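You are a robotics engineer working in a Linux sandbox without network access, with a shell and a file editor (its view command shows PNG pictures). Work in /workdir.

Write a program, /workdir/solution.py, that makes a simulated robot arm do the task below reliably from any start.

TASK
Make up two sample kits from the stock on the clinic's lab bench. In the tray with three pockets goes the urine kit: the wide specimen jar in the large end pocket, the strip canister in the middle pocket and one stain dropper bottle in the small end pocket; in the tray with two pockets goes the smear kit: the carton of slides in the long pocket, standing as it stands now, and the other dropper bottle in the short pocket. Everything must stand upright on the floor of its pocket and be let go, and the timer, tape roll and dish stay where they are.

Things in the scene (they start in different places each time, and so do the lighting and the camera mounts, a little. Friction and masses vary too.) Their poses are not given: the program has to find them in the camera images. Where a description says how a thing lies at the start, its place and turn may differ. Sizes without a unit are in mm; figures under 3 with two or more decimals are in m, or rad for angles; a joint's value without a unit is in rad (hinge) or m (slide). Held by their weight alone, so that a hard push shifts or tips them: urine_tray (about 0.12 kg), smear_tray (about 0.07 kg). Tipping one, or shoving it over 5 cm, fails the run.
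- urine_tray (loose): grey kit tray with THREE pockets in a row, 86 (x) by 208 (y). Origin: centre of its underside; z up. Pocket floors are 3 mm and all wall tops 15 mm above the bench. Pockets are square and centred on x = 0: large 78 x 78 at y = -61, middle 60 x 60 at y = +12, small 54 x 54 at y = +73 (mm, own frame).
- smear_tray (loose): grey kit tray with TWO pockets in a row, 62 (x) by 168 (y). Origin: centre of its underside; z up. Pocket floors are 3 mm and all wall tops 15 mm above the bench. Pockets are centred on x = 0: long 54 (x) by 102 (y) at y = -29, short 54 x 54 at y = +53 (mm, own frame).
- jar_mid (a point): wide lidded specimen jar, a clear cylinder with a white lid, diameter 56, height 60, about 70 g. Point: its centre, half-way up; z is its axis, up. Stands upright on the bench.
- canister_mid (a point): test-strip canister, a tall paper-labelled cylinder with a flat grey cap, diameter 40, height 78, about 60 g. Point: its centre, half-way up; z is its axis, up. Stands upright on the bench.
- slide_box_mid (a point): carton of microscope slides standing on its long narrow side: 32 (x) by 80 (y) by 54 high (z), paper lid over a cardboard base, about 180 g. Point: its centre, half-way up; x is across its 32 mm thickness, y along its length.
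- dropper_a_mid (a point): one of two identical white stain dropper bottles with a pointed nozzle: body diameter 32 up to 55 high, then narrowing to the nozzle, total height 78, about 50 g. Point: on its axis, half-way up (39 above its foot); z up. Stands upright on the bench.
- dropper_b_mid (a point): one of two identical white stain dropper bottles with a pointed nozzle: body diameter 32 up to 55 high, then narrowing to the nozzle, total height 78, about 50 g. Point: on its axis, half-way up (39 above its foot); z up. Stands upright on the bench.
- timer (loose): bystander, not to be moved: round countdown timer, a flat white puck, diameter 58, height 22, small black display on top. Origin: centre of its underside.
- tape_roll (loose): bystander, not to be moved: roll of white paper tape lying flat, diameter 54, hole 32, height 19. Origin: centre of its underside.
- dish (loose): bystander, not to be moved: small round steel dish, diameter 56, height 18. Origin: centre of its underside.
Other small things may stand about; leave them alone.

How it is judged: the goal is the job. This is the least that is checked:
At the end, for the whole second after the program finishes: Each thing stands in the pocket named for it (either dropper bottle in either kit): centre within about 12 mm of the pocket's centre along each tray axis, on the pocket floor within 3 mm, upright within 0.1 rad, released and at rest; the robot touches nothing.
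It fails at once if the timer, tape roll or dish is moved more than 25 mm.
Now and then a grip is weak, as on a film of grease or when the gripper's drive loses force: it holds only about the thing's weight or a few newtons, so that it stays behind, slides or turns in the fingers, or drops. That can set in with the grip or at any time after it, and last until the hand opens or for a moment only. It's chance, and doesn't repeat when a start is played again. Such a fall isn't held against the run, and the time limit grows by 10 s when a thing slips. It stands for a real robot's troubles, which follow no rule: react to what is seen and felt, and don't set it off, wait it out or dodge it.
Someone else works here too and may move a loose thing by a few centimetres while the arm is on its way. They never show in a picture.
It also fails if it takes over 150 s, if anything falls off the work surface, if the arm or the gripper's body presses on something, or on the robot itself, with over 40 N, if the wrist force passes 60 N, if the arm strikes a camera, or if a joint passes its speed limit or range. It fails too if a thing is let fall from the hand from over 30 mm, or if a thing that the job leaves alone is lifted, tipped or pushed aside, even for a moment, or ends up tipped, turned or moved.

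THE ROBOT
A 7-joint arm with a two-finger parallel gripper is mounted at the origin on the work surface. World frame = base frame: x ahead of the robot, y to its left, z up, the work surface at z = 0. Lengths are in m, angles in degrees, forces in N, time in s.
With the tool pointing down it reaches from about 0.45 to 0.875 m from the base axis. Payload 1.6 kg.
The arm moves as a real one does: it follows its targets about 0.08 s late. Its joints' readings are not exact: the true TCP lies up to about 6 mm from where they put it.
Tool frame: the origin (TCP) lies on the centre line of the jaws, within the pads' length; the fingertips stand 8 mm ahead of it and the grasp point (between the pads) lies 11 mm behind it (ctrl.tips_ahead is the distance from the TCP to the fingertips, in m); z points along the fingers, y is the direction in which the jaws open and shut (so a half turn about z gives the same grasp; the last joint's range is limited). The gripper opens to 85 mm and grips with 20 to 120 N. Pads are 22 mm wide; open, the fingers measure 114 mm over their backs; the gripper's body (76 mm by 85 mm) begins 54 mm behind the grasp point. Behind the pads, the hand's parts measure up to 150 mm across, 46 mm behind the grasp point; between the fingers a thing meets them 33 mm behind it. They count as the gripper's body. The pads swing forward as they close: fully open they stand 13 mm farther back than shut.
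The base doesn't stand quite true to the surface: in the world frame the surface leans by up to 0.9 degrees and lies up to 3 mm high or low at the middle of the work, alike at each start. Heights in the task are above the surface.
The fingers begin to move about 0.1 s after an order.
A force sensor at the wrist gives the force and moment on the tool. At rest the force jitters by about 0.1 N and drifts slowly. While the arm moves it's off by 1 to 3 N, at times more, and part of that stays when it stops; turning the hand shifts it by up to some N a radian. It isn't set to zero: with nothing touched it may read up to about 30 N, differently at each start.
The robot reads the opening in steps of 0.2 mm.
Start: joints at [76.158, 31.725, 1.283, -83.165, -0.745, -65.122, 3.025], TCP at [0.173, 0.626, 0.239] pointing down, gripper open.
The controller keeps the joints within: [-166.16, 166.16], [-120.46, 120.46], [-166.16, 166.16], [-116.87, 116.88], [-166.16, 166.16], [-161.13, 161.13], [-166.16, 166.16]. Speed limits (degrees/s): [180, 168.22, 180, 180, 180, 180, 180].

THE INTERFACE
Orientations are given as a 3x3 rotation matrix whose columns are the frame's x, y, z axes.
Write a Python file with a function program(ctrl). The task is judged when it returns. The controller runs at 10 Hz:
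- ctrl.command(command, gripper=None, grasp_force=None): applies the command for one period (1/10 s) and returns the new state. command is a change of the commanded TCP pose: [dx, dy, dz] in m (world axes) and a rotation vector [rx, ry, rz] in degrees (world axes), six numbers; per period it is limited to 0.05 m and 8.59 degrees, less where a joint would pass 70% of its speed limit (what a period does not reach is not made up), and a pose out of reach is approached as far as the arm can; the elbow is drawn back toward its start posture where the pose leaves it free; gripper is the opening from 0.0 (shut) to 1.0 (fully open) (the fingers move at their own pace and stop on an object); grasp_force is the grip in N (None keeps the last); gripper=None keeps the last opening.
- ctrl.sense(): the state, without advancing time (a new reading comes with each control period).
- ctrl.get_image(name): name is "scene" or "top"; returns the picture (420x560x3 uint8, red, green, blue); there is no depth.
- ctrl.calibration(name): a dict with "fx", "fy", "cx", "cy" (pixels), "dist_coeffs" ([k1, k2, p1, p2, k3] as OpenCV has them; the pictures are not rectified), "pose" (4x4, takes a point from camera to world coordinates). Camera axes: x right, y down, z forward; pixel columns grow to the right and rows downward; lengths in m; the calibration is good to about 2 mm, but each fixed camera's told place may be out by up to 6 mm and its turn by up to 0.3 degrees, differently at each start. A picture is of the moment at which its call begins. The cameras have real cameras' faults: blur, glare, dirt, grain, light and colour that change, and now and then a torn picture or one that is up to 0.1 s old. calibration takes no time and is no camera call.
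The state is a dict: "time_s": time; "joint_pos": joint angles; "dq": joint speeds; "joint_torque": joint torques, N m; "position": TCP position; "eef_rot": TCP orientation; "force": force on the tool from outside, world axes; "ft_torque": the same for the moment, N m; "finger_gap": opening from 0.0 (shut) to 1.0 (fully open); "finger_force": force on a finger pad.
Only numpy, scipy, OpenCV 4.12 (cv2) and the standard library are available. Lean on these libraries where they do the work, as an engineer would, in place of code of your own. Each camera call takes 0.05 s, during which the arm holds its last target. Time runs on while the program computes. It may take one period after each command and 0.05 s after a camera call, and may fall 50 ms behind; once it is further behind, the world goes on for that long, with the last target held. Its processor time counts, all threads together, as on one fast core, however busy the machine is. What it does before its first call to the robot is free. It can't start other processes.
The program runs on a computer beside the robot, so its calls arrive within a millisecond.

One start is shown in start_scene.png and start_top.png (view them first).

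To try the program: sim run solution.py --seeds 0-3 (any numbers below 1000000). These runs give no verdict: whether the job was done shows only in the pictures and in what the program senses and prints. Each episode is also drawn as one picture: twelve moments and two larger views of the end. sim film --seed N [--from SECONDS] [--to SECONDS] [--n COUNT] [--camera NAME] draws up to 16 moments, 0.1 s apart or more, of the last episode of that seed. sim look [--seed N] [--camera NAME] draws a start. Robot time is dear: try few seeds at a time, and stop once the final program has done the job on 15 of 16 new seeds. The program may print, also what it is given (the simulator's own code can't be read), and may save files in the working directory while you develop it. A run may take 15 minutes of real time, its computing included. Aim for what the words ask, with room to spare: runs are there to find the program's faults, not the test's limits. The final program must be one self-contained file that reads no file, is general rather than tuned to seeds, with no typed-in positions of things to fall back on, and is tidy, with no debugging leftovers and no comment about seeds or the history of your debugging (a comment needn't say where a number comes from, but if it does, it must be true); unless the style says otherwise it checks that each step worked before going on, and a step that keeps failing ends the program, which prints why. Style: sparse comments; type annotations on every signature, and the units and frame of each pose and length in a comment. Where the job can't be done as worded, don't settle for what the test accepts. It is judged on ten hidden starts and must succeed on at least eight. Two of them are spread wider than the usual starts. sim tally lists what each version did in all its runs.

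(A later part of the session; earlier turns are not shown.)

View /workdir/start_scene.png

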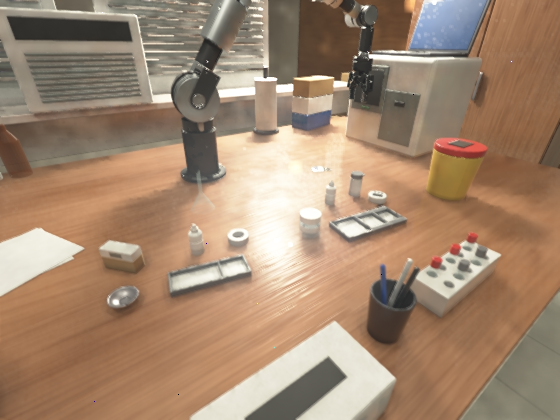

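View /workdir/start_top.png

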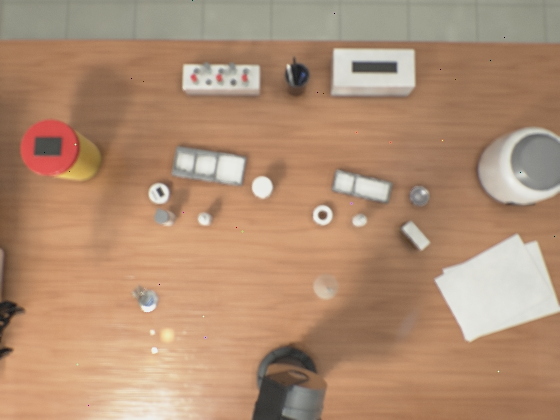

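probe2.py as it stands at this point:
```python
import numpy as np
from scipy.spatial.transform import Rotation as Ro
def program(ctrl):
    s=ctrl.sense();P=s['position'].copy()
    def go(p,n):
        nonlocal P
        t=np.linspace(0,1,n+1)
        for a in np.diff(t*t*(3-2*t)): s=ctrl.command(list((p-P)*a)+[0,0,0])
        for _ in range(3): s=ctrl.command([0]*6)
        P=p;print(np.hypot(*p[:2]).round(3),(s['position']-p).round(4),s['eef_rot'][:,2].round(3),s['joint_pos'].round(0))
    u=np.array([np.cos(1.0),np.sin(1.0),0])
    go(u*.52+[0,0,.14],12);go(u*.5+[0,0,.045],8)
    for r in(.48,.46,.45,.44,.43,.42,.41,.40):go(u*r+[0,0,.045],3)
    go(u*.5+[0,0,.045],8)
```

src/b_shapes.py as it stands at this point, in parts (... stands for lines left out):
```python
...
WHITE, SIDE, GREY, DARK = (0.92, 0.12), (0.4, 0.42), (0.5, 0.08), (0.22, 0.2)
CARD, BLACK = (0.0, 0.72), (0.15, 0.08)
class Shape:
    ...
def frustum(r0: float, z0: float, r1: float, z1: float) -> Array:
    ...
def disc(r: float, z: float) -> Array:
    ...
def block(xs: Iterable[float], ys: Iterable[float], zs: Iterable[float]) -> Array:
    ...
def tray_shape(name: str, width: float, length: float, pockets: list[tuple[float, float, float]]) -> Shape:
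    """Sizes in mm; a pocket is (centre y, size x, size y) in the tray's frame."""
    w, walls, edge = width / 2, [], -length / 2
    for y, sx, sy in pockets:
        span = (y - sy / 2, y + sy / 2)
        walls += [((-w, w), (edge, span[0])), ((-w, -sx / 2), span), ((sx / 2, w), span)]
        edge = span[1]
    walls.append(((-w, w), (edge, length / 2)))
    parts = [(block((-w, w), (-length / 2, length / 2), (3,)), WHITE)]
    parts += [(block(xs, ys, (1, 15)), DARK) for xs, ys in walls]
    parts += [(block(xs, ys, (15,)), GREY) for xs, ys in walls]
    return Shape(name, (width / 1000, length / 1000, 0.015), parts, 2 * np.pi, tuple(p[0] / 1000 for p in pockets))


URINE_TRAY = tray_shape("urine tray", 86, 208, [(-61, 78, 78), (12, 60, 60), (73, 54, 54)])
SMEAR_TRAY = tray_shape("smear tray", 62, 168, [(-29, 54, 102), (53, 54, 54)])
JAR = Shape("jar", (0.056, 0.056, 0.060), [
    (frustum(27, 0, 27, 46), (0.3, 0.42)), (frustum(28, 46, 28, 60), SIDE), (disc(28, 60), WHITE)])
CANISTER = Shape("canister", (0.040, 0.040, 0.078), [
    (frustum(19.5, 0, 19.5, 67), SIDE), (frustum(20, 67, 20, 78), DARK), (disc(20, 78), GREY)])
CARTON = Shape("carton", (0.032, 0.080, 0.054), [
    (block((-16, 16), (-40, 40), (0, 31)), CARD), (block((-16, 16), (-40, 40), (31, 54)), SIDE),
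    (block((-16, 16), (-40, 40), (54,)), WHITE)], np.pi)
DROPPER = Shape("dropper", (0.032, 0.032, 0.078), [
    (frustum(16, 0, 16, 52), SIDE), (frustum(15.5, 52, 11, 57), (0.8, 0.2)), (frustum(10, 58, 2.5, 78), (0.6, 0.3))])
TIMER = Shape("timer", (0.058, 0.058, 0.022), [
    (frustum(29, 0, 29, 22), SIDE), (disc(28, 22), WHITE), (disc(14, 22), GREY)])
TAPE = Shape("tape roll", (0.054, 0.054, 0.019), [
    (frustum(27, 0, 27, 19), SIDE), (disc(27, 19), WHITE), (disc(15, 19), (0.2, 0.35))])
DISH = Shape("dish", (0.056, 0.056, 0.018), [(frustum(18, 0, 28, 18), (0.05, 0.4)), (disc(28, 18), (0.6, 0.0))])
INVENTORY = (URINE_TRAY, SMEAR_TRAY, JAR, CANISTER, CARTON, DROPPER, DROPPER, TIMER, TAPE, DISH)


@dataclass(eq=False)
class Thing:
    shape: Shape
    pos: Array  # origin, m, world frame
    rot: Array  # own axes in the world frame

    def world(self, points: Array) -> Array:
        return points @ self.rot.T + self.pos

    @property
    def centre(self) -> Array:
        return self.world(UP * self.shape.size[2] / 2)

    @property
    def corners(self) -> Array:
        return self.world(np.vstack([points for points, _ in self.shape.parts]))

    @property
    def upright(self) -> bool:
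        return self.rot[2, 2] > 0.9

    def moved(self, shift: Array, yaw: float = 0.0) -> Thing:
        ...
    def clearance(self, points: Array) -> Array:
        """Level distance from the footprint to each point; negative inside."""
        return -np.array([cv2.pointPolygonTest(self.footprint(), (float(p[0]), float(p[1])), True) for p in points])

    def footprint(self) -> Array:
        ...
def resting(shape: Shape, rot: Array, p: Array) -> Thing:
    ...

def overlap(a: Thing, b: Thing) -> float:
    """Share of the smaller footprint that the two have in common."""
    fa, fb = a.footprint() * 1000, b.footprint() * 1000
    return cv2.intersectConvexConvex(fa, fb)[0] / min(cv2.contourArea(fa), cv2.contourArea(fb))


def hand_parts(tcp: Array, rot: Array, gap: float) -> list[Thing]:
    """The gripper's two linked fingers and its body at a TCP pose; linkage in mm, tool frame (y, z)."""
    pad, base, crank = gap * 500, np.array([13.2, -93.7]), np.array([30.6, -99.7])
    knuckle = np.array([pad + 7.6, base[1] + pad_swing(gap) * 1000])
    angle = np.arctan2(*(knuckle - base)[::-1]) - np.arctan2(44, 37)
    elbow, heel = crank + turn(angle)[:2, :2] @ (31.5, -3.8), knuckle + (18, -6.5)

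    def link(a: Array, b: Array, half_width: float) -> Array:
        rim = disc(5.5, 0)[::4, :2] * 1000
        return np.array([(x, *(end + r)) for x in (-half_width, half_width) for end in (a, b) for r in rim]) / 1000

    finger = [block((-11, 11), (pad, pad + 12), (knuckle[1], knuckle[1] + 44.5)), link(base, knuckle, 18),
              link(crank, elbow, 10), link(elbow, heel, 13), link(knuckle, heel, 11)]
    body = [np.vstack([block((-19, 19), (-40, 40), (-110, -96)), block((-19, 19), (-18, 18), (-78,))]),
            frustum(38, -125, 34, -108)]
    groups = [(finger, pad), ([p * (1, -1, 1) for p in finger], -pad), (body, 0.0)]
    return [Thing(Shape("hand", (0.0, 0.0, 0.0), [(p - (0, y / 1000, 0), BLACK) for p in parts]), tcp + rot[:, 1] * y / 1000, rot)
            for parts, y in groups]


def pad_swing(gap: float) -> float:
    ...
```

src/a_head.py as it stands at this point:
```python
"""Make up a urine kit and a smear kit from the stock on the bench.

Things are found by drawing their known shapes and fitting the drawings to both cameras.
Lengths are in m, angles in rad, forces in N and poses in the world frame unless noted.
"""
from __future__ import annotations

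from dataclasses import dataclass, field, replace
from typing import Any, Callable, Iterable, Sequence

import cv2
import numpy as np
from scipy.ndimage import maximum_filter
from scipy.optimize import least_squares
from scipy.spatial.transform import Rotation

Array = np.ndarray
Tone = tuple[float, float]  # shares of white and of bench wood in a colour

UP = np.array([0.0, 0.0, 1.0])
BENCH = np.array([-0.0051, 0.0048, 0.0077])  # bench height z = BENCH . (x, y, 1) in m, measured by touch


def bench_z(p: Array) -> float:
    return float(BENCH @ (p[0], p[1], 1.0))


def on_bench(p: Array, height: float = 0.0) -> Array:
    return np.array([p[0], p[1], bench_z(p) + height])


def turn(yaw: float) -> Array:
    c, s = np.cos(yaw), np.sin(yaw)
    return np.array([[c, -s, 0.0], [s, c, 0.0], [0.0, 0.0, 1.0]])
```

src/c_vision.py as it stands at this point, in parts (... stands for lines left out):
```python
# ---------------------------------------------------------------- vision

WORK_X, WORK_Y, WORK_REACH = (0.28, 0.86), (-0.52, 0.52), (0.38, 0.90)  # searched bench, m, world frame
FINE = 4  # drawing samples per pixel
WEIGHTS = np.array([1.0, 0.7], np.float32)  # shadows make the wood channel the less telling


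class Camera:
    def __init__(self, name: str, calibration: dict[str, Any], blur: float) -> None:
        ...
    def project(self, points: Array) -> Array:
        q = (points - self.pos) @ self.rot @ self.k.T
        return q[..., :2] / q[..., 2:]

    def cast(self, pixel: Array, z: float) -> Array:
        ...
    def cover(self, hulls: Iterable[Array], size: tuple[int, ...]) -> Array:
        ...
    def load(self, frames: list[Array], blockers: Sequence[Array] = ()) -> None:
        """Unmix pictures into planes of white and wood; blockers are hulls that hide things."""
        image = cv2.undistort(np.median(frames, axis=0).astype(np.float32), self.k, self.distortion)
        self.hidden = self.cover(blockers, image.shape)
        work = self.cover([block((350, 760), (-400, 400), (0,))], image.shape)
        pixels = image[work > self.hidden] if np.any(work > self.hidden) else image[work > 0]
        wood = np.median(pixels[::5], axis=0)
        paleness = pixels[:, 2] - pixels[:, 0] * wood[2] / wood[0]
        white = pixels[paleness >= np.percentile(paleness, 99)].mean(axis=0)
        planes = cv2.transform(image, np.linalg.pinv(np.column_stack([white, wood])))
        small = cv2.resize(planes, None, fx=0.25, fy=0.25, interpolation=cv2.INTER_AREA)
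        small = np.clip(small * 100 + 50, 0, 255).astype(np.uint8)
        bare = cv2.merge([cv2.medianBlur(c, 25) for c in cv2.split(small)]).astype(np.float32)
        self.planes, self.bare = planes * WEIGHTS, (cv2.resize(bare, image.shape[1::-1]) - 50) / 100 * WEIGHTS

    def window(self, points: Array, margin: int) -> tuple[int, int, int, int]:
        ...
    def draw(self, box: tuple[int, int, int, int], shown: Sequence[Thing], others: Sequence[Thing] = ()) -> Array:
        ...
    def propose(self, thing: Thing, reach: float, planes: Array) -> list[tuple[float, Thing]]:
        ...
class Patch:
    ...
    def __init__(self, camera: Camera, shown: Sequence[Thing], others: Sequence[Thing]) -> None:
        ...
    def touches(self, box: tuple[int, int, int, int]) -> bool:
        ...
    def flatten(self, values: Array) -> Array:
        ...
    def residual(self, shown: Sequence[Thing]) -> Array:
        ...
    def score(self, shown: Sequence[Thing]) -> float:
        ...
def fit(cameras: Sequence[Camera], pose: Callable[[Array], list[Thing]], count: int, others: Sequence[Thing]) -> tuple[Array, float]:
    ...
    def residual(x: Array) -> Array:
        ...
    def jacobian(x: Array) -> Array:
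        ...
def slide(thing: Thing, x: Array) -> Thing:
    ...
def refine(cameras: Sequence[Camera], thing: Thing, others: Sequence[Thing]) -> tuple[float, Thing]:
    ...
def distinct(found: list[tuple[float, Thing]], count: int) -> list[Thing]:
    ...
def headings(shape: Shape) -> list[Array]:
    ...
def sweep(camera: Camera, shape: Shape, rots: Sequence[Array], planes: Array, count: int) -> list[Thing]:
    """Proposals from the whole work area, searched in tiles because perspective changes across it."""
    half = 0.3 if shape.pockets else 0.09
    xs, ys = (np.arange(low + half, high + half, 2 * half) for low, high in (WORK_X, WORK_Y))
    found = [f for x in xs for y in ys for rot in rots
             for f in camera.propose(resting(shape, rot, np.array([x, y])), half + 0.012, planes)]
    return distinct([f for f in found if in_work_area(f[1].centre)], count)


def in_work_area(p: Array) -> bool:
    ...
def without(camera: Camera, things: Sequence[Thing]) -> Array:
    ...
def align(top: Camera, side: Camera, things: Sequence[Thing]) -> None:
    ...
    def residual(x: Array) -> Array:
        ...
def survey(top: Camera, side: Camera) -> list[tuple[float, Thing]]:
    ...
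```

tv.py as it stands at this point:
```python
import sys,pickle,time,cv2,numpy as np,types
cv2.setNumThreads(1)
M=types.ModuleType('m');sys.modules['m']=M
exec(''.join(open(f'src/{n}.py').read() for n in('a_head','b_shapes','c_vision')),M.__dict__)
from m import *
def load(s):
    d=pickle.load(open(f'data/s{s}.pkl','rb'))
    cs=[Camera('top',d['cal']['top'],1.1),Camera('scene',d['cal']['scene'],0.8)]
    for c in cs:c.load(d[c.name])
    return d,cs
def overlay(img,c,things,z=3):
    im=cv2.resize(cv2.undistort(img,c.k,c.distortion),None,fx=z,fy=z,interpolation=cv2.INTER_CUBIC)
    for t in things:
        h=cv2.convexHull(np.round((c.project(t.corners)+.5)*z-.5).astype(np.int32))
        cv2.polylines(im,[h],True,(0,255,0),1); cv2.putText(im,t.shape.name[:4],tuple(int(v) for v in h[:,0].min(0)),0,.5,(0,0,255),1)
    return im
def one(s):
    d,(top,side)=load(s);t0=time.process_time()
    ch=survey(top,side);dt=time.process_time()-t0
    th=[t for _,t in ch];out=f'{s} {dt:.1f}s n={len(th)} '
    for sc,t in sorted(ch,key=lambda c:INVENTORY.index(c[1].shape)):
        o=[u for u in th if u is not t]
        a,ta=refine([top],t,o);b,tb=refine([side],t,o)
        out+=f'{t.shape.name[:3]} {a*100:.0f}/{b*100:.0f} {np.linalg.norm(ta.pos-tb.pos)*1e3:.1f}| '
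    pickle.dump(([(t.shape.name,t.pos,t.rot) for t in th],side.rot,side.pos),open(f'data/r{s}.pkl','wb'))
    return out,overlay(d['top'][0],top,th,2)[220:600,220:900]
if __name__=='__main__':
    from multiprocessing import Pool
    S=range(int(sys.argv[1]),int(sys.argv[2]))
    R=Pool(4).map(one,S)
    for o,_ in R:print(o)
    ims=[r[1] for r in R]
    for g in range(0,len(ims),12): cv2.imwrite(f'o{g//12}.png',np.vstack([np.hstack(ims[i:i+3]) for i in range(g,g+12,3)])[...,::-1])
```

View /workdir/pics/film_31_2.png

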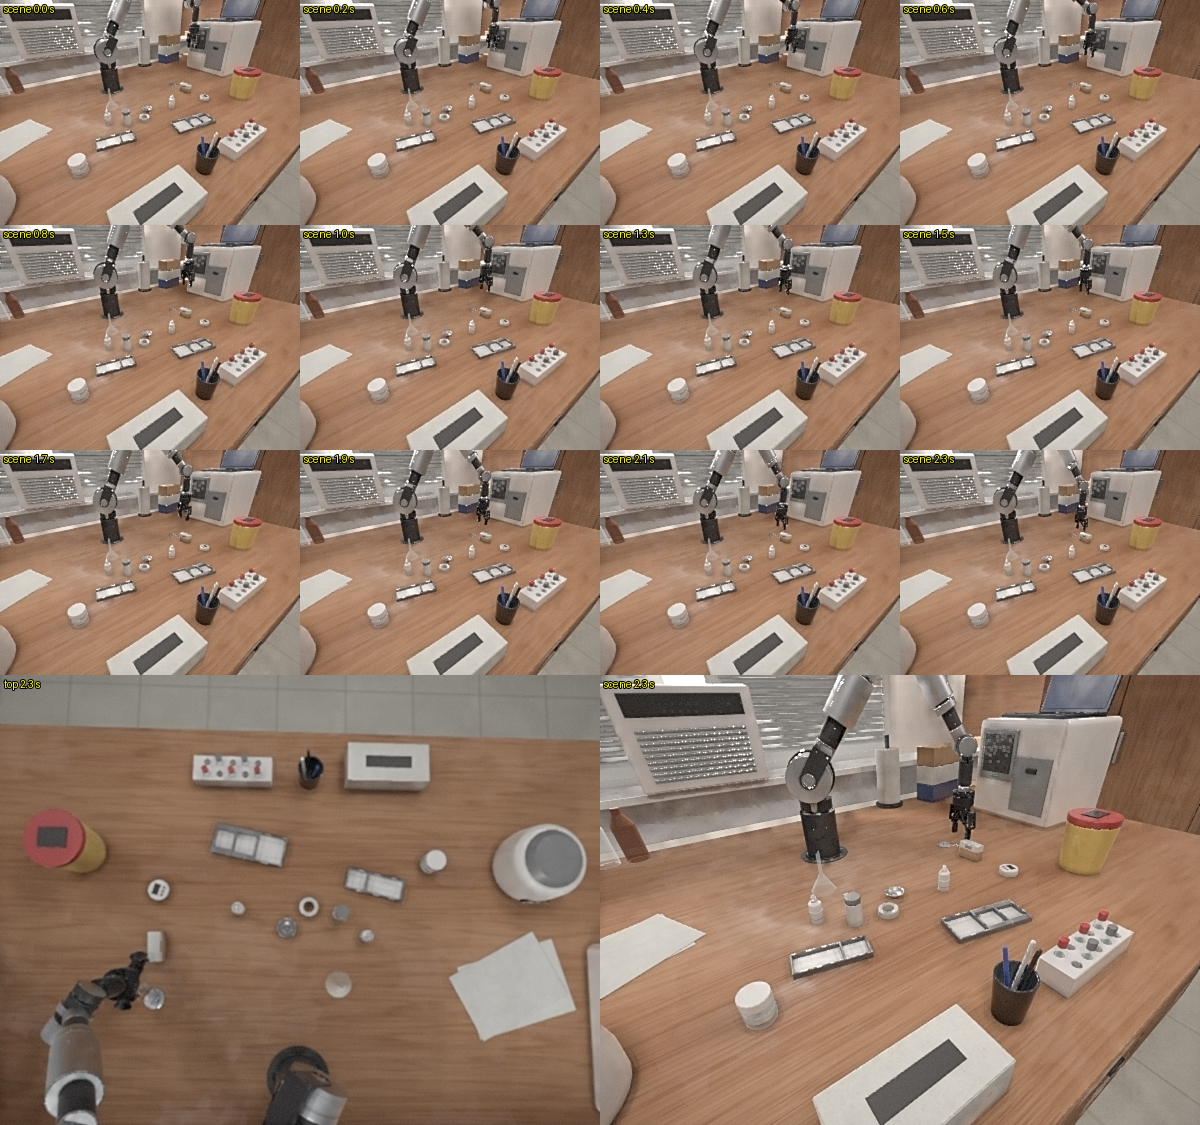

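```bash
cd /workdir; sed -i 's/np.cos(1.0),np.sin(1.0)/np.cos(1.45),np.sin(1.45)/; s/s=ctrl.sense();P/s=ctrl.command([0]*6,gripper=.3);P/' probe2.py; sim run probe2.py --seeds 2
```

```text
seed 2: ran (9.9 s)
  peaks (forces smoothed over 0.04 s; joint_speed as a share of its limit): {'wrist_N': 0.86, 'joint_speed': 0.26}
  printed:
    0.52 [0.0006 0.0004 0.0009] [ 0.     0.001 -1.   ] [  88.   27.   -2. -109.    1.  -45.   10.]
    0.5 [0.0002 0.0002 0.0002] [-0. -0. -1.] [  89.   35.   -3. -114.    4.  -31.    8.]
    0.48 [0.0001 0.0003 0.0011] [ 0.001  0.001 -1.   ] [  92.   34.   -7. -116.    8.  -30.    4.]
    0.46 [-0.0002  0.0008  0.0002] [ 0.  0. -1.] [  98.   36.  -16. -117.   18.  -30.   -5.]
    0.45 [0.0003 0.0005 0.0003] [-0.  0. -1.] [ 102.   37.  -21. -117.   25.  -31.  -11.]
    0.44 [0.0002 0.0003 0.0002] [ 0.    -0.001 -1.   ] [ 106.   38.  -26. -117.   31.  -32.  -17.]
    0.43 [0.0002 0.0003 0.0002] [ 0.    -0.001 -1.   ] [ 110.   40.  -32. -117.   38.  -34.  -24.]
    0.42 [0.0002 0.0004 0.0004] [ 0. -0. -1.] [ 114.   43.  -39. -117.   46.  -36.  -31.]
    0.41 [0.0001 0.0005 0.0006] [-0.  0. -1.] [ 118.   47.  -46. -117.   55.  -41.  -39.]
    0.4 [-0.0002  0.0008  0.0008] [-0.001  0.001 -1.   ] [ 123.   54.  -56. -117.   65.  -48.  -47.]
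    0.5 [-0.0003  0.001   0.0009] [-0.001  0.001 -1.   ] [ 118.   57.  -52. -103.   58.  -52.  -37.]
seed 2 drawn, picture: /workdir/pics/film_32_2.png
1 run
```

```bash
cd /workdir; export OMP_NUM_THREADS=1 OPENBLAS_NUM_THREADS=1
python3 - <<'E'
p='src/b_shapes.py';s=open(p).read()
s=s.replace('''        return -np.array([cv2.pointPolygonTest(self.footprint(), (float(p[0]), float(p[1])), True) for p in points])
''','''        edges = ConvexHull(self.corners[:, :2]).equations
        return (points[..., :2] @ edges[:, :2].T + edges[:, 2]).max(axis=-1)
''').replace('"""Level distance from the footprint to each point; negative inside."""','"""Lower bound on the level distance from the footprint to each point; negative inside."""')
s=s.replace("for x in (-half_width, half_width) for","for x in (-half_width, 0, half_width) for").replace("block((-11, 11), (pad","block((-11, 0, 11), (pad").replace("link(crank, elbow, 10)","link(crank, elbow, 6)").replace("(-18, 18), (-78,))","(-16, 16), (-75,))").replace("block((-19, 19), (-40, 40)","block((-19, 19), (-36, 36)")
s=s.replace('''    @property
    def upright''','''    @property
    def top(self) -> float:
        return float(self.corners[:, 2].max())

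    @property
    def upright''')
open(p,'w').write(s)
p='src/a_head.py';s=open(p).read()
s=s.replace("from scipy.spatial.transform","from scipy.spatial import ConvexHull\nfrom scipy.spatial.transform").replace("dataclass, field, replace","dataclass")
open(p,'w').write(s)
p='src/c_vision.py';s=open(p).read()
s=s.replace("(0.28, 0.86), (-0.52, 0.52), (0.38, 0.90)","(0.24, 0.82), (-0.56, 0.56), (0.32, 0.88)").replace("0.3, 1.5)","0.15, 1.5)").replace("half = 0.3 if shape.pockets else 0.09","half = 0.29 if shape.pockets else 0.097")
s=s.replace("return q[..., :2] / q[..., 2:]","return q[..., :2] / np.maximum(q[..., 2:], 0.03)")
s=s.replace("image = cv2.undistort(np.median(frames, axis=0).astype(np.float32), self.k, self.distortion)","a, b, c = frames\n        middle = np.maximum(np.minimum(a, b), np.minimum(np.maximum(a, b), c))  # the median drops a torn picture\n        image = cv2.undistort(middle.astype(np.float32), self.k, self.distortion)").replace('"""Unmix pictures','"""Unmix three pictures')
s+='''def track(cameras: Sequence[Camera], thing: Thing, others: Sequence[Thing]) -> tuple[float, Thing]:
    """Refit a thing where it was, or a few centimetres away if it fits clearly better there."""
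    best = refine(cameras, thing, others)
    if best[0] > 0.85 and apart(best[1], thing) < 0.004:
        return best
    yaws = np.radians([-24, -12, 0, 12, 24]) if thing.shape.period or not thing.upright else [0.0]
    found = []
    for camera in cameras:
        planes = without(camera, others)
        found += [f for yaw in yaws for f in camera.propose(thing.moved(np.zeros(3), yaw), 0.07, planes)]
    for guess in [best[1], *distinct(found, 3)]:
        score, rival = refine(cameras, guess, others)
        margin = 0.0 if guess is best[1] else 0.1
        if score > best[0] + margin and not any(collide(rival, t) for t in others):
            best = score, rival
    return best


'''
open(p,'w').write(s)
s=open('src/b_shapes.py').read()
s=s.replace('''def hand_parts''','''def collide(a: Thing, b: Thing) -> bool:
    """Whether two poses claim the same room; trays and the hand can share a footprint with a thing."""
    return bool(a.shape.pockets) == bool(b.shape.pockets) and b.shape in INVENTORY and overlap(a, b) > 0.25


def apart(a: Thing, b: Thing) -> float:
    """How far the farthest point moves between two poses of one thing, m."""
    return float(np.linalg.norm(a.corners - b.corners, axis=1).max())


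def hand_parts''')
open('src/b_shapes.py','w').write(s)
E
sed -i 's/c.load(d\[c.name\])/c.load(d[c.name][:3])/' tv.py
cat > src/d_arm.py <<'E'
# ---------------------------------------------------------------- arm

FULL_GAP = 0.085  # m
GRIP = 25.0  # N
CREEP = 0.0012  # m per period; contact is so stiff that a faster touch overloads the wrist
# Each joint's axis in its link's frame, and the next joint's place in the frame it turns, m.
CHAIN = (((0, 0, 1), (0, 0, 0.281)), ((0, 1, 0), (0, 0.083, 0)), ((0, 0, 1), (0, 0, 0.512)),
         ((0, -1, 0), (0, -0.064, 0)), ((0, 0, 1), (0, 0, 0.417)), ((0, -1, 0), (0, -0.046, 0)), ((0, 0, 1), (0, 0, 0.300)))


class Setback(Exception):
    """A step went wrong in a way that a fresh look and another try may mend."""


class Slip(Setback):
    """The held thing is leaving the fingers."""


def tool_rot(yaw: float, tilt: float = 0.0) -> Array:
    """Tool axes: pointing down with x at heading `yaw`, then leant about the jaw axis, wrist toward x."""
    return Rotation.from_euler("ZY", (yaw, tilt)).as_matrix() @ np.diag([1.0, -1.0, -1.0])


def azimuth(p: Array) -> float:
    return float(np.arctan2(p[1], p[0]))


def arc(start: Array, end: Array, shares: Array) -> Array:
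    """Points on a path that is straight in radius, azimuth and height, so it keeps clear of the base."""
    a, b = (np.array([np.hypot(*p[:2]), azimuth(p), p[2]]) for p in (start, end))
    r, angle, z = (a + np.outer(shares, b - a)).T
    return np.column_stack([r * np.cos(angle), r * np.sin(angle), z])


class Arm:
    def __init__(self, ctrl: Any) -> None:
        self.ctrl = ctrl
        self.state = ctrl.sense()
        self.pos, self.rot = self.state["position"].copy(), self.state["eef_rot"].copy()  # commanded TCP, m, world frame
        self.yaw, self.tilt = azimuth(self.rot[:, 0]), 0.0
        self.held_gap: float | None = None  # m, while something is gripped

    @property
    def gap(self) -> float:
        return float(self.state["finger_gap"]) * FULL_GAP

    def step(self, pos: Array, rot: Array, gap: float | None = None) -> None:
        spin = Rotation.from_matrix(rot @ self.rot.T).as_rotvec(degrees=True)
        opening = None if gap is None else min(gap / FULL_GAP, 1.0)
        self.state = self.ctrl.command([*(pos - self.pos), *spin], gripper=opening, grasp_force=GRIP)
        self.pos, self.rot = pos, rot
        if self.held_gap is not None and self.gap < self.held_gap - 0.004:
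            self.held_gap = None
            raise Slip("it slipped out of the fingers")

    def wait(self, periods: int, gap: float | None = None) -> None:
        for _ in range(periods):
            self.step(self.pos, self.rot, gap)

    def move(self, pos: Array, yaw: float | None = None, tilt: float | None = None, speed: float = 0.45,
             gap: float | None = None) -> None:
        """Go smoothly to a TCP position (m, world frame) at a peak speed in m/s; back off from any collision."""
        start = np.array([self.yaw, self.tilt])
        change = np.array([self.yaw if yaw is None else yaw, self.tilt if tilt is None else tilt]) - start
        length = np.linalg.norm(np.diff(arc(self.pos, pos, np.linspace(0, 1, 9)), axis=0), axis=1).sum()
        seconds = max(1.5 * length / speed, 1.5 * np.linalg.norm(change) / 1.35, np.sqrt(6 * length / 1.5))
        t = np.linspace(0, 1, int(seconds * 10) + 2)[1:]
        shares, force = t * t * (3 - 2 * t), self.state["force"]
        for share, point in zip(shares, arc(self.pos, pos, shares)):
            self.yaw, self.tilt = start + share * change
            self.step(point, tool_rot(self.yaw, self.tilt), gap)
            if np.linalg.norm(self.state["force"] - force) > 18 and self.state["force"][2] > force[2] + 5:
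                self.step(self.pos + UP * (self.state["position"][2] + 0.004 - self.pos[2]), self.rot)
                raise Setback("the hand ran into something")

    def settle(self) -> None:
        """Come to rest, and make up whatever the controller cut from the commands."""
        for _ in range(4):
            self.wait(2)
            miss = Rotation.from_matrix(self.rot @ self.state["eef_rot"].T).magnitude()
            if np.linalg.norm(self.pos - self.state["position"]) < 0.003 and miss < 0.015:
                return
            goal, rot = self.pos, self.rot
            self.wait(2)
            self.pos, self.rot = self.state["position"].copy(), self.state["eef_rot"].copy()
            start, turning = self.pos, Slerp([0, 1], Rotation.from_matrix([self.rot, rot]))
            for share in np.linspace(0, 1, 3 + int(max(np.linalg.norm(goal - start) / 0.01, miss / 0.06)))[1:]:
                self.step(start + share * (goal - start), turning(share).as_matrix())
        self.pos, self.rot = self.state["position"].copy(), self.state["eef_rot"].copy()
        raise Setback("the arm cannot reach the pose")

    def creep_down(self, z: float) -> bool:
        """Lower the TCP slowly as far as world height z; say whether it touched something."""
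        force = self.state["force"][2]
        while self.pos[2] > z:
            self.step(self.pos - UP * CREEP, self.rot)
            if self.state["force"][2] - force > 3.5:
                self.step(self.pos + UP * CREEP * 0.8, self.rot)
                return True
        return False

    def grip(self, width: float) -> None:
        self.wait(3, gap=0.0)
        for _ in range(12):
            before = self.gap
            self.wait(1)
            if abs(self.gap - before) < 0.0003:
                break
        if abs(self.gap - width) > 0.006:
            raise Setback(f"the fingers shut to {self.gap * 1000:.0f} mm instead of {width * 1000:.0f} mm")
        self.held_gap = self.gap

    def release(self, gap: float) -> None:
        self.held_gap = None
        self.wait(4, gap)

    def hulls(self) -> list[Array]:
        """Generous convex covers of the arm above the gripper's linkage, m, world frame."""
        rot, joints = np.eye(3), [np.zeros(3)]
        for angle, (axis, reach) in zip(self.state["joint_pos"], CHAIN):
            rot = rot @ Rotation.from_rotvec(np.multiply(axis, angle), degrees=True).as_matrix()
            joints.append(joints[-1] + rot @ reach)
        joints[7] = joints[7] - rot[:, 2] * 0.165
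        ball = block((-1, 0, 1), (-1, 0, 1), (-1, 0, 1))
        ball = np.delete(ball, 13, axis=0)
        ball /= np.linalg.norm(ball, axis=1, keepdims=True)
        links = ((0, 1, 0.08), (1, 2, 0.11), (2, 3, 0.085), (3, 4, 0.115), (4, 5, 0.065), (5, 6, 0.07), (6, 7, 0.052))
        return [np.vstack([joints[a] + ball * r, joints[b] + ball * r]) for a, b, r in links]


E
sed -i 's/import Rotation$/import Rotation, Slerp/' src/a_head.py
cat > src/e_task.py <<'E'
# ---------------------------------------------------------------- task

KITS = ((JAR, URINE_TRAY, 0), (CANISTER, URINE_TRAY, 1), (DROPPER, URINE_TRAY, 2),
        (CARTON, SMEAR_TRAY, 0), (DROPPER, SMEAR_TRAY, 1))
FLOOR = 0.003  # pocket floor above the bench, m
TRAVEL = 0.125  # TCP above the bench with the hand empty, m
PARK = np.array([0.27, 0.49, 0.17])  # TCP clear of both cameras' views of the work, m, world frame
TWIST = np.radians([-140, 115])  # tool heading less azimuth that the last joint allows


@dataclass(eq=False)
class Job:
    shape: Shape
    tray: Thing
    pocket: int
    failures: int = 0

    @property
    def seat(self) -> Array:
        """Centre of the pocket's floor, m, world frame."""
        return self.tray.world(np.array([0.0, self.tray.shape.pockets[self.pocket], FLOOR]))

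    def filled_by(self, thing: Thing) -> bool:
        offset = (thing.pos - self.seat) @ self.tray.rot
        in_line = not thing.shape.period or abs(thing.rot[:, 0] @ self.tray.rot[:, 0]) > 0.97
        return thing.shape is self.shape and thing.upright and in_line and np.abs(offset[:2]).max() < 0.0095


@dataclass
class Grasp:
    yaw: float  # tool heading, rad, world frame
    gap: float  # finger opening, m
    merit: float


def grip_height(shape: Shape) -> float:
    """TCP above the foot of an upright thing: deep, yet short of the finger links; m."""
    return max(0.030, shape.size[2] - 0.038)


def hand_room(tcp: Array, rots: Sequence[Array], gap: float, obstacles: Sequence[Thing]) -> Array:
    """For each tool orientation, the level room between the hand and the things it reaches down among, m."""
    local = np.vstack([part.corners for part in hand_parts(np.zeros(3), np.eye(3), gap)])
    points = local @ np.transpose(rots, (0, 2, 1)) + tcp
    room = np.full(len(rots), 0.03)
    for thing in obstacles:
        if np.linalg.norm(thing.centre - tcp) < 0.25:
            low = points[..., 2] < thing.top + 0.004
            room = np.minimum(room, np.where(low, thing.clearance(points), 1.0).min(axis=1))
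    return room


class Bench:
    def __init__(self, ctrl: Any) -> None:
        self.ctrl, self.arm = ctrl, Arm(ctrl)
        self.top, self.side = Camera("top", ctrl.calibration("top"), 1.1), Camera("scene", ctrl.calibration("scene"), 0.8)
        self.cameras = (self.top, self.side)
        self.things: list[Thing] = []
        self.jobs: list[Job] = []
        self.offset = np.zeros(3)  # the TCP as the cameras see it less the arm's reading, m, world frame

    # -- seeing

    def snap(self) -> None:
        frames = [[self.ctrl.get_image(c.name) for c in self.cameras] for _ in range(3)]
        for camera, pictures in zip(self.cameras, zip(*frames)):
            camera.load(pictures, self.arm.hulls())

    def hand(self) -> list[Thing]:
        return hand_parts(self.arm.state["position"] + self.offset, self.arm.state["eef_rot"], self.arm.gap)

    def besides(self, thing: Thing) -> list[Thing]:
        return [t for t in self.things if t is not thing]

    def take_stock(self) -> None:
        for _ in range(3):
            self.snap()
            found = survey(self.top, self.side)
            self.things = [t for score, t in found if score > 0.45]
            shapes = [t.shape for t in self.things]
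            missing = [s.name for s in INVENTORY[:7] if shapes.count(s) < INVENTORY.count(s)]
            if not missing:
                self.jobs = [Job(shape, self.things[shapes.index(tray)], pocket) for shape, tray, pocket in KITS]
                return
        raise Setback(f"cannot find the {', '.join(missing)}")

    def update(self, thing: Thing, seen: Thing) -> None:
        if thing.shape.pockets and apart(thing, seen) > 0.005:
            for rider in self.besides(thing):
                if thing.clearance(rider.centre) < 0:
                    rider.pos = seen.world((rider.pos - thing.pos) @ thing.rot)
                    rider.rot = seen.rot @ thing.rot.T @ rider.rot
        thing.pos, thing.rot = seen.pos, seen.rot

    def look(self) -> None:
        """Park the arm and locate everything afresh."""
        self.rise()
        self.arm.move(PARK, float(np.clip(self.arm.yaw, *(azimuth(PARK) + TWIST))), 0.0, speed=0.48)
        self.arm.settle()
        self.snap()
        lost = []
        for thing in self.things:
            score, seen = track(self.cameras, thing, self.besides(thing) + self.hand())
            note("look", thing.shape.name, round(score, 2), round(apart(thing, seen) * 1000, 1))
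            if score > 0.4:
                self.update(thing, seen)
            if score < 0.6 and any(job.shape is thing.shape for job in self.jobs):
                lost.append(thing)
        for thing in lost:
            self.find(thing)

    def find(self, thing: Thing) -> None:
        note("LOST", thing.shape.name)

    def glance(self, around: Array, held: Thing | None = None) -> bool:
        """With the hand at work, measure its offset and say whether anything near a world point was moved."""
        self.arm.settle()
        self.snap()
        for _ in range(2):
            moving = self.hand() + ([self.carry_along(held)] if held else [])
            x, score = fit([self.side], lambda x: [slide(t, x) for t in moving], 2, self.besides(held))
            note("hand", round(score, 2), x.round(1), (self.offset * 1000).round(1))
            if score > 0.3 and np.linalg.norm(self.offset[:2] + x / 1000) < 0.02:
                self.offset = self.offset + np.append(x / 1000, 0.0)
            if np.linalg.norm(x) < 4:
                break
        if held:
            self.carry_along(held)
        moved = False
        for thing in self.besides(held):
            if thing.clearance(around) < 0.09:
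                score, seen = track(self.cameras, thing, self.besides(thing) + self.hand())
                note("glance", thing.shape.name, round(score, 2), round(apart(thing, seen) * 1000, 1))
                if score > 0.55 and apart(thing, seen) > (0.004 if thing.shape.pockets else 0.008):
                    self.update(thing, seen)
                    moved = True
        return moved

    def carry_along(self, held: Thing) -> Thing:
        rot = self.arm.state["eef_rot"]
        held.pos, held.rot = self.arm.state["position"] + self.offset + rot @ self.in_hand.pos, rot @ self.in_hand.rot
        return held

    def sag(self, held: Thing) -> tuple[float, float]:
        """How far the held thing has slid down (m) and swung about the jaw axis (rad), from the last pictures."""
        tcp, jaw = self.arm.state["position"] + self.offset, self.arm.state["eef_rot"][:, 1]
        others = self.besides(held) + self.hand()

        def pose(x: Array) -> list[Thing]:
            swing = Rotation.from_rotvec(jaw * x[1] / 40).as_matrix()
            return [Thing(held.shape, tcp + swing @ (held.pos - UP * x[0] / 1000 - tcp), swing @ held.rot)]

        fits = []
        for start in np.array([(0.0, 0.0), (10, 0), (20, 0), (30, 0)]):
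            x, score = fit([self.side], lambda x: pose(x + start), 2, others)
            fits.append((score - 0.1 * start.any(), *(x + start)))
        score, drop, swing = max(fits)
        note("sag", np.round(fits, 2).tolist())
        return (drop / 1000, swing / 40) if score > 0.5 else (0.0, 0.0)

    # -- planning

    def grasps(self, thing: Thing, obstacles: Sequence[Thing], spares: Sequence[float]) -> list[Grasp]:
        """Ways for the hand to stand around an upright thing, with `spares` (m) added to its width."""
        tcp = thing.pos + UP * grip_height(thing.shape)
        if thing.shape.period:
            yaws = azimuth(thing.rot[:, 1]) + np.pi * np.arange(-2, 3)
        else:
            yaws = np.radians(np.arange(-180, 180, 10))
        yaws = [y for y in yaws if TWIST[0] < y - azimuth(tcp) < TWIST[1]]
        sight = azimuth(tcp - self.side.pos)
        options = []
        for spare in spares:
            gap = min(thing.shape.size[0] + spare, FULL_GAP)
            for yaw, room in zip(yaws, hand_room(tcp, [tool_rot(y) for y in yaws], gap, obstacles)):
                in_view = 0.003 * abs(np.cos(yaw - sight))  # fingers beside the thing, not before it
                options.append(Grasp(yaw, gap, min(room, spare / 2 + 0.004) + 0.2 * room + in_view))
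        return options

    def seated(self, thing: Thing, job: Job) -> Thing:
        return Thing(thing.shape, job.seat, job.tray.rot)

    def plan(self, thing: Thing, job: Job) -> tuple[float, Grasp, Grasp]:
        """The best pair of grasps for taking a thing and setting it in its pocket, with their merit."""
        obstacles = [t for t in self.besides(thing) if t is not job.tray]
        takes = self.grasps(thing, self.besides(thing), (0.032, 0.024, 0.016))
        leaves = self.grasps(self.seated(thing, job), obstacles, (0.016,))
        return max(((min(a.merit, b.merit + 0.006) + 0.3 * (a.merit + b.merit) - 0.002 * abs(a.yaw - b.yaw)
                     - 0.0005 * abs(a.yaw - self.arm.yaw), a, b) for a in takes for b in leaves), key=lambda p: p[0])

    def next_move(self) -> tuple[Thing, Job] | None:
        open_jobs = [j for j in self.jobs if not any(j.filled_by(t) for t in self.things)]
        loose = [t for t in self.things if not any(j.filled_by(t) for j in self.jobs)]
        pairs = [(t, j) for j in open_jobs for t in loose if t.shape is j.shape]
        return max(pairs, default=None, key=lambda p: self.plan(*p)[0] - 0.01 * np.linalg.norm(p[0].pos - p[1].seat) - 0.003 * p[1].failures)

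    # -- acting

    def rise(self) -> None:
        if self.arm.pos[2] < bench_z(self.arm.pos) + TRAVEL - 0.005:
            self.arm.move(on_bench(self.arm.pos, TRAVEL))

    def pick(self, thing: Thing, job: Job) -> Grasp:
        arm = self.arm
        for _ in range(4):
            _, take, leave = self.plan(thing, job)
            note("plan", thing.shape.name, thing.pos.round(3), take, leave)
            arm.move(on_bench(thing.pos - self.offset, TRAVEL - 0.015), take.yaw, gap=take.gap)
            if not self.glance(thing.pos):
                break
        else:
            raise Setback("things keep moving")
        tcp = thing.pos + UP * grip_height(thing.shape) - self.offset
        tips = self.ctrl.tips_ahead - (pad_swing(0.0) - pad_swing(take.gap))
        arm.move(tcp + UP * (thing.top + tips + 0.005 - tcp[2]))
        if arm.creep_down(thing.top + tips - 0.003):
            raise Setback("a finger came down on something")
        arm.move(tcp, speed=0.12)
        arm.wait(1)
        arm.grip(thing.shape.size[0])
        rot = arm.state["eef_rot"]
        foot = (thing.pos - arm.state["position"] - self.offset) @ rot
        self.in_hand = Thing(thing.shape, foot * (1, 0, 1), rot.T @ turn(arm.yaw - np.pi / 2))
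        return leave

    def place(self, thing: Thing, job: Job, leave: Grasp) -> None:
        arm = self.arm
        route = arc(thing.pos, job.seat, np.linspace(0, 1, 30))
        tops = [t.top - bench_z(t.pos) for t in self.besides(thing) if t.clearance(route).min() < 0.06]
        height = max([0.04, *tops]) + 0.015
        heading = azimuth(job.tray.rot[:, 0])

        def tcp_for(lift: float) -> Array:
            yaw = leave.yaw + (azimuth(job.tray.rot[:, 0]) - heading + np.pi) % (2 * np.pi) - np.pi
            return job.seat + UP * lift - tool_rot(yaw) @ self.in_hand.pos - self.offset, yaw

        arm.move(arm.pos + UP * height, speed=0.2)
        arm.move(*tcp_for(height - FLOOR), speed=0.3)
        for attempt in range(3):
            for _ in range(3):
                if not self.glance(job.seat, thing):
                    break
                arm.move(*tcp_for(arm.pos[2] - tcp_for(0)[0][2]), speed=0.15)
            drop, swing = self.sag(thing)
            drop = drop if drop > 0.005 else 0.0
            arm.move(*tcp_for(arm.pos[2] - tcp_for(0)[0][2]), speed=0.15)
            arm.move(*tcp_for(0.017 + drop), speed=0.15)
            arm.wait(1)
            floor = tcp_for(0)[0][2]
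            touched = arm.creep_down(floor - 0.004)
            note("touch", touched, round((arm.state["position"][2] - floor) * 1000, 1))
            if arm.pos[2] - floor < drop + 0.006:
                arm.release(leave.gap)
                seated = Thing(thing.shape, job.seat, job.tray.rot)
                self.update(thing, seated)
                return
            arm.move(arm.pos + UP * 0.02, speed=0.15)
        raise Setback("it does not go down into its pocket")

    def run(self) -> None:
        self.take_stock()
        while (move := self.next_move()) is not None:
            thing, job = move
            try:
                self.place(thing, job, self.pick(thing, job))
            except Setback as setback:
                print(f"{thing.shape.name}: {setback}")
                raise
            self.look()
            note("placed", [(j.shape.name, ((t.pos - j.seat) @ j.tray.rot * 1000).round(1)[:2].tolist()) for j in self.jobs for t in self.things if t.shape is j.shape and np.linalg.norm(t.pos - j.seat) < 0.03])


def program(ctrl: Any) -> None:
    cv2.setNumThreads(1)
    try:
        Bench(ctrl).run()
        print("Both kits are made up.")
    except Setback as setback:
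        print(f"Stopped: {setback}")
E
cat > src/z_dev.py <<'E'


import pickle, os, time, traceback
_LOG = []; _SN = []; _C = [None]
def note(*a):
    _LOG.append(f"{_C[0].sense()['time_s']:6.1f} " + ' '.join(str(x) for x in a))
_prog = program
class _Spy:
    def __init__(s, c): s.c = c; s.tips_ahead = c.tips_ahead; s.log = []; s.ims = []
    def command(s, *a, **k):
        st = s.c.command(*a, **k); s.log.append(st); return st
    def sense(s): return s.c.sense()
    def calibration(s, n): return s.c.calibration(n)
    def get_image(s, n): return s.c.get_image(n)
_snap = Bench.snap; _load = Camera.load
def _l(self, frames, *a):
    self.raw = frames; _load(self, frames, *a)
Camera.load = _l
def _s(self):
    _snap(self)
    _SN.append(dict(state=self.arm.state, top=self.top.raw, scene=self.side.raw, side=(self.side.rot, self.side.pos), offset=self.offset, things=[(t.shape.name, t.pos, t.rot) for t in self.things]))
Bench.snap = _s
def program(ctrl):
    _C[0] = ctrl; spy = _Spy(ctrl); cal = {n: ctrl.calibration(n) for n in ('top', 'scene')}
    tag = '%08x' % (int(abs(cal['top']['pose'][0, 3]) * 1e9) % 2**32)
    print('TAG', tag)
    try: _prog(spy)
    finally:
        open(f'logs/{tag}.txt', 'w').write('\n'.join(_LOG) + '\n')
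        pickle.dump(dict(log=spy.log, snaps=_SN, cal=cal), open(f'logs/{tag}.pkl', 'wb'))
E
mkdir -p logs; cat > run.sh <<'E'
#!/bin/bash
cat src/[a-e]_*.py src/z_dev.py > dev.py
sim run dev.py --seeds $1 | tee last.txt | grep -v -e TAG -e printed: -e drawn
awk '/^seed [0-9]+: /{s=$2;sub(":","",s)} /TAG/{print s,$2}' last.txt | while read s t; do mv logs/$t.txt logs/s$s.txt; mv logs/$t.pkl logs/s$s.pkl; done
E
chmod +x run.sh; python3 tv.py 0 24 | cut -c1-200; ./run.sh 2; cat logs/s2.txt
```

```text
0 3.0s n=10 uri 97/91 0.5| sme 98/92 0.1| jar 98/89 1.4| can 96/83 1.0| car 92/90 0.2| dro 93/89 2.3| dro 92/89 3.1| tim 95/90 0.3| tap 95/92 0.9| dis 93/71 1.5| 
1 3.2s n=10 uri 96/91 0.6| sme 97/92 0.0| jar 95/90 3.3| can 94/51 3.1| car 96/84 2.9| dro 94/52 1.0| dro 96/72 1.6| tim 95/91 0.5| tap 96/94 2.3| dis 94/86 0.9| 
2 2.9s n=10 uri 96/95 0.5| sme 96/91 1.0| jar 94/95 2.8| can 90/93 1.8| car 96/92 1.2| dro 93/96 2.3| dro 93/89 2.5| tim 93/96 2.0| tap 90/91 2.5| dis 92/89 1.1| 
3 3.0s n=10 uri 97/94 0.3| sme 98/94 1.1| jar 99/72 1.8| can 97/95 2.4| car 98/93 3.4| dro 95/94 2.3| dro 97/84 5.3| tim 95/87 1.0| tap 93/93 1.2| dis 93/92 0.7| 
4 3.0s n=10 uri 99/87 0.2| sme 99/92 0.6| jar 99/89 2.2| can 97/94 1.9| car 99/95 1.3| dro 97/91 1.2| dro 98/95 2.4| tim 95/95 0.0| tap 94/95 1.0| dis 98/79 0.7| 
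5 2.9s n=10 uri 98/78 0.6| sme 97/88 0.4| jar 93/82 2.4| can 94/55 6.8| car 98/85 0.9| dro 93/68 0.5| dro 96/88 3.6| tim 92/87 3.1| tap 92/71 1.4| dis 95/82 2.2| 
6 3.0s n=10 uri 96/93 0.1| sme 97/93 0.2| jar 96/92 0.8| can 94/83 2.0| car 95/67 7.5| dro 95/84 3.4| dro 95/83 3.5| tim 94/93 1.4| tap 92/94 1.7| dis 92/89 0.1| 
7 3.1s n=10 uri 97/91 0.3| sme 98/95 0.5| jar 95/94 2.1| can 93/78 2.7| car 99/91 1.6| dro 95/64 1.7| dro 97/94 2.1| tim 94/95 0.2| tap 94/94 0.5| dis 94/91 1.4| 
8 3.2s n=10 uri 95/93 0.2| sme 97/90 0.3| jar 97/94 0.8| can 94/92 3.7| car 99/90 0.0| dro 96/92 2.6| dro 95/66 4.9| tim 96/92 1.7| tap 94/74 0.5| dis 95/57 2.6| 
9 3.0s n=10 uri 94/93 0.3| sme 96/93 1.0| jar 96/89 3.3| can 92/93 1.1| car 94/86 3.9| dro 91/91 2.9| dro 87/93 1.5| tim 92/92 0.3| tap 91/86 3.1| dis 91/82 1.3| 
10 2.8s n=10 uri 98/95 0.1| sme 99/95 1.1| jar 98/93 0.8| can 96/83 0.4| car 98/94 1.0| dro 95/82 0.9| dro 95/67 7.3| tim 95/95 1.0| tap 95/95 1.3| dis 93/85 1.6| 
11 3.2s n=9 uri 93/95 0.5| sme 97/94 1.0| jar 87/92 2.1| can 96/83 1.7| car 97/90 0.6| dro 95/96 0.7| dro 89/95 2.2| tim 95/92 0.4| dis 90/79 0.9| 
12 3.2s n=10 uri 98/90 0.5| sme 98/90 0.2| jar 97/93 1.4| can 96/74 4.0| car 98/95 0.8| dro 95/76 1.5| dro 95/46 0.7| tim 95/93 2.2| tap 94/54 2.2| dis 94/91 0.1| 
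13 3.0s n=10 uri 93/88 0.7| sme 95/93 0.2| jar 96/86 2.8| can 90/95 3.3| car 90/90 0.2| dro 92/93 1.8| dro 92/47 5.0| tim 93/87 1.4| tap 93/94 0.7| dis 91/94 0.1| 
14 3.0s n=10 uri 97/83 0.2| sme 97/88 0.5| jar 97/90 2.4| can 94/82 3.5| car 98/74 1.9| dro 96/84 2.7| dro 95/24 10.8| tim 95/73 0.4| tap 94/84 1.5| dis 95/84 1.2| 
15 3.2s n=10 uri 98/92 0.8| sme 99/92 0.1| jar 97/93 0.9| can 96/87 1.7| car 97/90 0.6| dro 97/92 2.3| dro 97/90 2.0| tim 96/91 2.9| tap 94/89 1.5| dis 95/87 1.6| 
16 3.2s n=10 uri 97/89 0.0| sme 98/94 1.4| jar 98/86 0.7| can 96/75 4.3| car 97/91 1.1| dro 95/89 1.8| dro 97/92 1.5| tim 94/91 1.0| tap 94/94 2.7| dis 91/91 1.0| 
17 3.3s n=10 uri 98/95 0.1| sme 98/94 0.3| jar 98/92 0.4| can 97/96 1.7| car 98/97 1.1| dro 98/93 4.6| dro 96/53 6.9| tim 94/90 0.0| tap 94/93 0.6| dis 95/76 0.4| 
18 2.9s n=10 uri 97/84 0.1| sme 99/91 1.1| jar 97/95 1.5| can 92/84 0.5| car 98/94 1.4| dro 98/93 2.0| dro 94/91 5.8| tim 95/83 1.3| tap 96/86 0.9| dis 97/52 3.6| 
19 2.9s n=10 uri 99/95 0.3| sme 99/95 0.5| jar 98/94 0.8| can 96/94 5.1| car 98/94 0.1| dro 98/91 2.2| dro 94/90 4.5| tim 96/90 0.6| tap 96/92 1.1| dis 98/85 3.6| 
20 3.1s n=10 uri 97/96 0.2| sme 98/97 0.6| jar 92/92 0.5| can 96/96 3.7| car 98/90 2.8| dro 98/96 3.0| dro 97/96 2.9| tim 94/89 2.0| tap 95/95 1.6| dis 96/63 1.5| 
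21 3.1s n=10 uri 99/85 0.0| sme 99/83 0.5| jar 98/89 0.0| can 95/68 4.3| car 96/83 1.2| dro 97/84 2.1| dro 96/87 4.5| tim 96/77 3.9| tap 94/86 1.5| dis 92/80 1.5| 
22 2.8s n=10 uri 96/94 0.0| sme 98/94 0.7| jar 97/92 1.3| can 93/87 2.8| car 97/89 0.7| dro 92/82 2.7| dro 96/84 4.4| tim 91/88 1.3| tap 95/94 1.4| dis 93/81 1.3| 
23 3.0s n=10 uri 97/83 0.1| sme 98/88 0.5| jar 96/92 1.4| can 95/87 2.1| car 98/95 0.3| dro 96/86 1.2| dro 96/60 0.3| tim 91/87 2.0| tap 93/87 0.7| dis 96/89 2.3| 
seed 2: stopped at 80.73 s: the program stopped with an error, or used up its computing time (80.73 s, 8.53 s of it while the program computed)
  peaks (forces smoothed over 0.04 s; joint_speed as a share of its limit): {'wrist_N': 19.18, 'joint_speed': 0.42}; upsets: ['jar was moved 19 mm at 33.9 s']
    Traceback (most recent call last):
      File "/workdir/dev.py", line 876, in program
        pickle.dump(dict(log=spy.log, snaps=_SN, cal=cal), open(f'logs/{tag}.pkl', 'wb'))
        ~~~~~~~~~~~^^^^^^^^^^^^^^^^^^^^^^^^^^^^^^^^^^^^^^^^^^^^^^^^^^^^^^^^^^^^^^^^^^^^^^
    OSError: [Errno 27] File too large
    Both kits are made up.
1 run
   3.6 plan dropper [ 0.399 -0.183  0.005] Grasp(yaw=np.float64(-0.3490658503988659), gap=0.064, merit=np.float64(0.028992718292378268)) Grasp(yaw=np.float64(-0.3490658503988659), gap=0.048, merit=np.float64(0.020995233207289216))
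   7.4 hand 0.62 [7.5 2. ] [0. 0. 0.]
   7.4 hand 0.63 [ 0.9 -0.2] [7.5 2.  0. ]
   7.4 glance dropper 0.87 2.6
   7.4 glance canister 0.85 0.6
  11.7 hand 0.73 [-1.4  0.3] [8.4 1.8 0. ]
  11.8 glance smear tray 0.91 0.7
  11.9 glance canister 0.7 2.5
  12.0 sag [[0.52, -0.06, 1.46], [0.36, 0.71, 3.02], [0.01, 22.67, -12.8], [0.03, 26.55, -13.79]]
  14.6 touch True 1.2
  18.6 look urine tray 0.96 0.9
  18.7 look smear tray 0.91 0.7
  18.7 look jar 0.94 1.6
  18.8 look dropper 0.95 0.2
  18.8 look carton 0.94 0.2
  18.8 look timer 0.94 0.8
  18.9 look dropper 0.4 2.6
  18.9 look canister 0.9 0.9
  18.9 look tape roll 0.9 0.5
  19.0 look dish 0.9 1.0
  19.0 LOST dropper
  19.0 placed [('dropper', [-0.1, -0.3])]
  19.1 plan dropper [0.471 0.175 0.006] Grasp(yaw=np.float64(-0.8726646259971648), gap=0.064, merit=np.float64(0.028979855102893737)) Grasp(yaw=np.float64(-0.8726646259971648), gap=0.048, merit=np.float64(0.020974475553306303))
  20.9 hand 0.76 [ 0.7 -0.3] [7.  2.1 0. ]
  20.9 glance dropper 0.95 2.0
  25.2 hand 0.86 [-1.3  1.3] [7.7 1.7 0. ]
  25.2 glance urine tray 0.95 0.2
  25.4 sag [[0.82, -0.46, 2.09], [0.7, -0.2, 2.32], [0.68, 1.07, -2.05], [0.53, 10.3, -10.29]]
  27.6 touch True 1.3
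  30.7 look urine tray 0.94 0.6
  30.7 look smear tray 0.91 0.0
  30.7 look jar 0.94 0.4
  31.0 look dropper 0.45 2.9
  31.0 look carton 0.94 0.0
  31.0 look timer 0.94 0.0
  31.1 look dropper 0.4 2.8
  31.1 look canister 0.9 0.1
  31.1 look tape roll 0.9 0.4
  31.1 look dish 0.91 0.3
  31.1 LOST dropper
  31.1 LOST dropper
  31.1 placed [('dropper', [-2.0, 2.6]), ('dropper', [-0.1, -0.4])]
  31.1 plan jar [ 0.614 -0.373  0.003] Grasp(yaw=np.float64(-0.8726646259971648), gap=0.085, merit=np.float64(0.027905717854180775)) Grasp(yaw=np.float64(-0.8726646259971648), gap=0.07200000000000001, merit=np.float64(0.020999234558739907))
  35.2 hand 0.42 [2.  1.1] [6.5 3.  0. ]
  35.2 glance smear tray 0.86 0.8
  35.4 glance jar 0.9 19.3
  35.4 plan jar [ 0.631 -0.382  0.003] Grasp(yaw=np.float64(-0.8726646259971648), gap=0.085, merit=np.float64(0.027857305537306167)) Grasp(yaw=np.float64(-0.8726646259971648), gap=0.07200000000000001, merit=np.float64(0.020999234558739907))
  36.2 hand 0.38 [-1.5 -0.2] [8.4 4.1 0. ]
  36.3 glance smear tray 0.86 0.8
  36.3 glance jar 0.9 0.5
  41.9 hand 0.76 [ 3.9 -5.9] [6.9 3.9 0. ]
  41.9 hand 0.76 [ 0.1 -0. ] [10.8 -1.9  0. ]
  41.9 glance urine tray 0.92 1.2
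  42.1 sag [[0.79, 3.22, -2.86], [0.64, 3.54, -3.12], [0.06, 5.8, -9.39], [0.08, 17.34, -14.45]]
  44.0 touch True 6.1
  47.3 look urine tray 0.89 0.7
  47.3 look smear tray 0.91 0.0
  47.5 look jar 0.42 7.5
  47.5 look dropper 0.44 0.0
  47.5 look carton 0.93 0.2
  47.5 look timer 0.93 0.0
  47.7 look dropper 0.4 2.9
  47.7 look canister 0.89 0.2
  47.7 look tape roll 0.9 0.0
  47.7 look dish 0.91 0.0
  47.7 LOST jar
  47.7 LOST dropper
  47.7 LOST dropper
  47.7 placed [('jar', [-6.5, 4.4]), ('dropper', [-2.2, 2.4]), ('dropper', [-0.1, -0.4])]
  47.7 plan canister [ 0.463 -0.11   0.005] Grasp(yaw=np.float64(-1.5707963267948966), gap=0.07200000000000001, merit=np.float64(0.02721615734926996)) Grasp(yaw=np.float64(-1.5707963267948966), gap=0.056, merit=np.float64(0.019897523673290812))
  50.5 hand 0.68 [-9.8  6.8] [10.9 -2.   0. ]
  50.5 hand 0.68 [-0.6  0.4] [1.1 4.8 0. ]
  50.6 glance smear tray 0.89 1.3
  50.6 glance canister 0.88 0.7
  50.6 glance tape roll 0.92 1.7
  55.9 hand 0.77 [ 5.  -1.9] [0.4 5.2 0. ]
  55.9 hand 0.76 [ 0.4 -0.4] [5.4 3.3 0. ]
  56.0 glance urine tray 0.88 0.5
  56.1 glance jar 0.41 0.2
  56.2 glance dropper 0.84 0.7
  56.4 sag [[0.77, 1.5, -1.95], [0.67, 1.57, -2.0], [0.67, 1.7, -2.22], [0.4, 16.24, -4.68]]
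  59.1 touch True 1.1
  62.3 look urine tray 0.86 0.3
  62.3 look smear tray 0.91 0.0
  62.4 look jar 0.42 0.0
  62.6 look dropper 0.44 0.1
  62.6 look carton 0.94 0.2
  62.6 look timer 0.94 0.1
  62.8 look dropper 0.42 2.3
  63.0 look canister 0.5 2.4
  63.0 look tape roll 0.89 0.0
  63.0 look dish 0.9 0.0
  63.0 LOST jar
  63.0 LOST dropper
  63.0 LOST dropper
  63.0 LOST canister
  63.0 placed [('jar', [-6.6, 4.6]), ('canister', [0.8, 2.4]), ('dropper', [-2.1, 2.6]), ('dropper', [-1.2, 1.7])]
  63.0 plan carton [0.363 0.394 0.008] Grasp(yaw=np.float64(0.0291557246406291), gap=0.064, merit=np.float64(0.027937753943461038)) Grasp(yaw=np.float64(1.3432720417148825), gap=0.048, merit=np.float64(0.01806995092915916))
  65.1 hand 0.52 [-4.   5.1] [5.8 2.9 0. ]
  65.1 hand 0.52 [-1.8  1.9] [1.8 8.  0. ]
  65.1 glance carton 0.88 0.9
  72.1 hand 0.59 [ 7.6 -6.8] [-0.   9.8  0. ]
  72.1 hand 0.63 [ 0. -0.] [7.6 3.1 0. ]
  72.2 glance smear tray 0.89 0.5
  72.3 glance dropper 0.43 0.7
  72.4 sag [[0.67, 1.14, 1.4], [0.52, 1.24, 1.37], [0.53, 1.47, 2.61], [0.31, 14.42, 1.87]]
  75.2 touch True 0.1
  79.5 look urine tray 0.86 0.0
  79.9 look smear tray 0.77 2.0
  80.0 look jar 0.42 0.0
  80.2 look dropper 0.45 0.0
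  80.3 look carton 0.69 3.3
  80.3 look timer 0.94 0.0
  80.5 look dropper 0.42 0.0
  80.7 look canister 0.46 0.1
  80.7 look tape roll 0.9 0.0
  80.7 look dish 0.9 0.0
  80.7 LOST jar
  80.7 LOST dropper
  80.7 LOST dropper
  80.7 LOST canister
  80.7 placed [('jar', [-6.6, 4.6]), ('canister', [0.9, 2.4]), ('dropper', [-2.1, 2.6]), ('carton', [-2.5, -2.7]), ('dropper', [-1.9, 1.7])]
```

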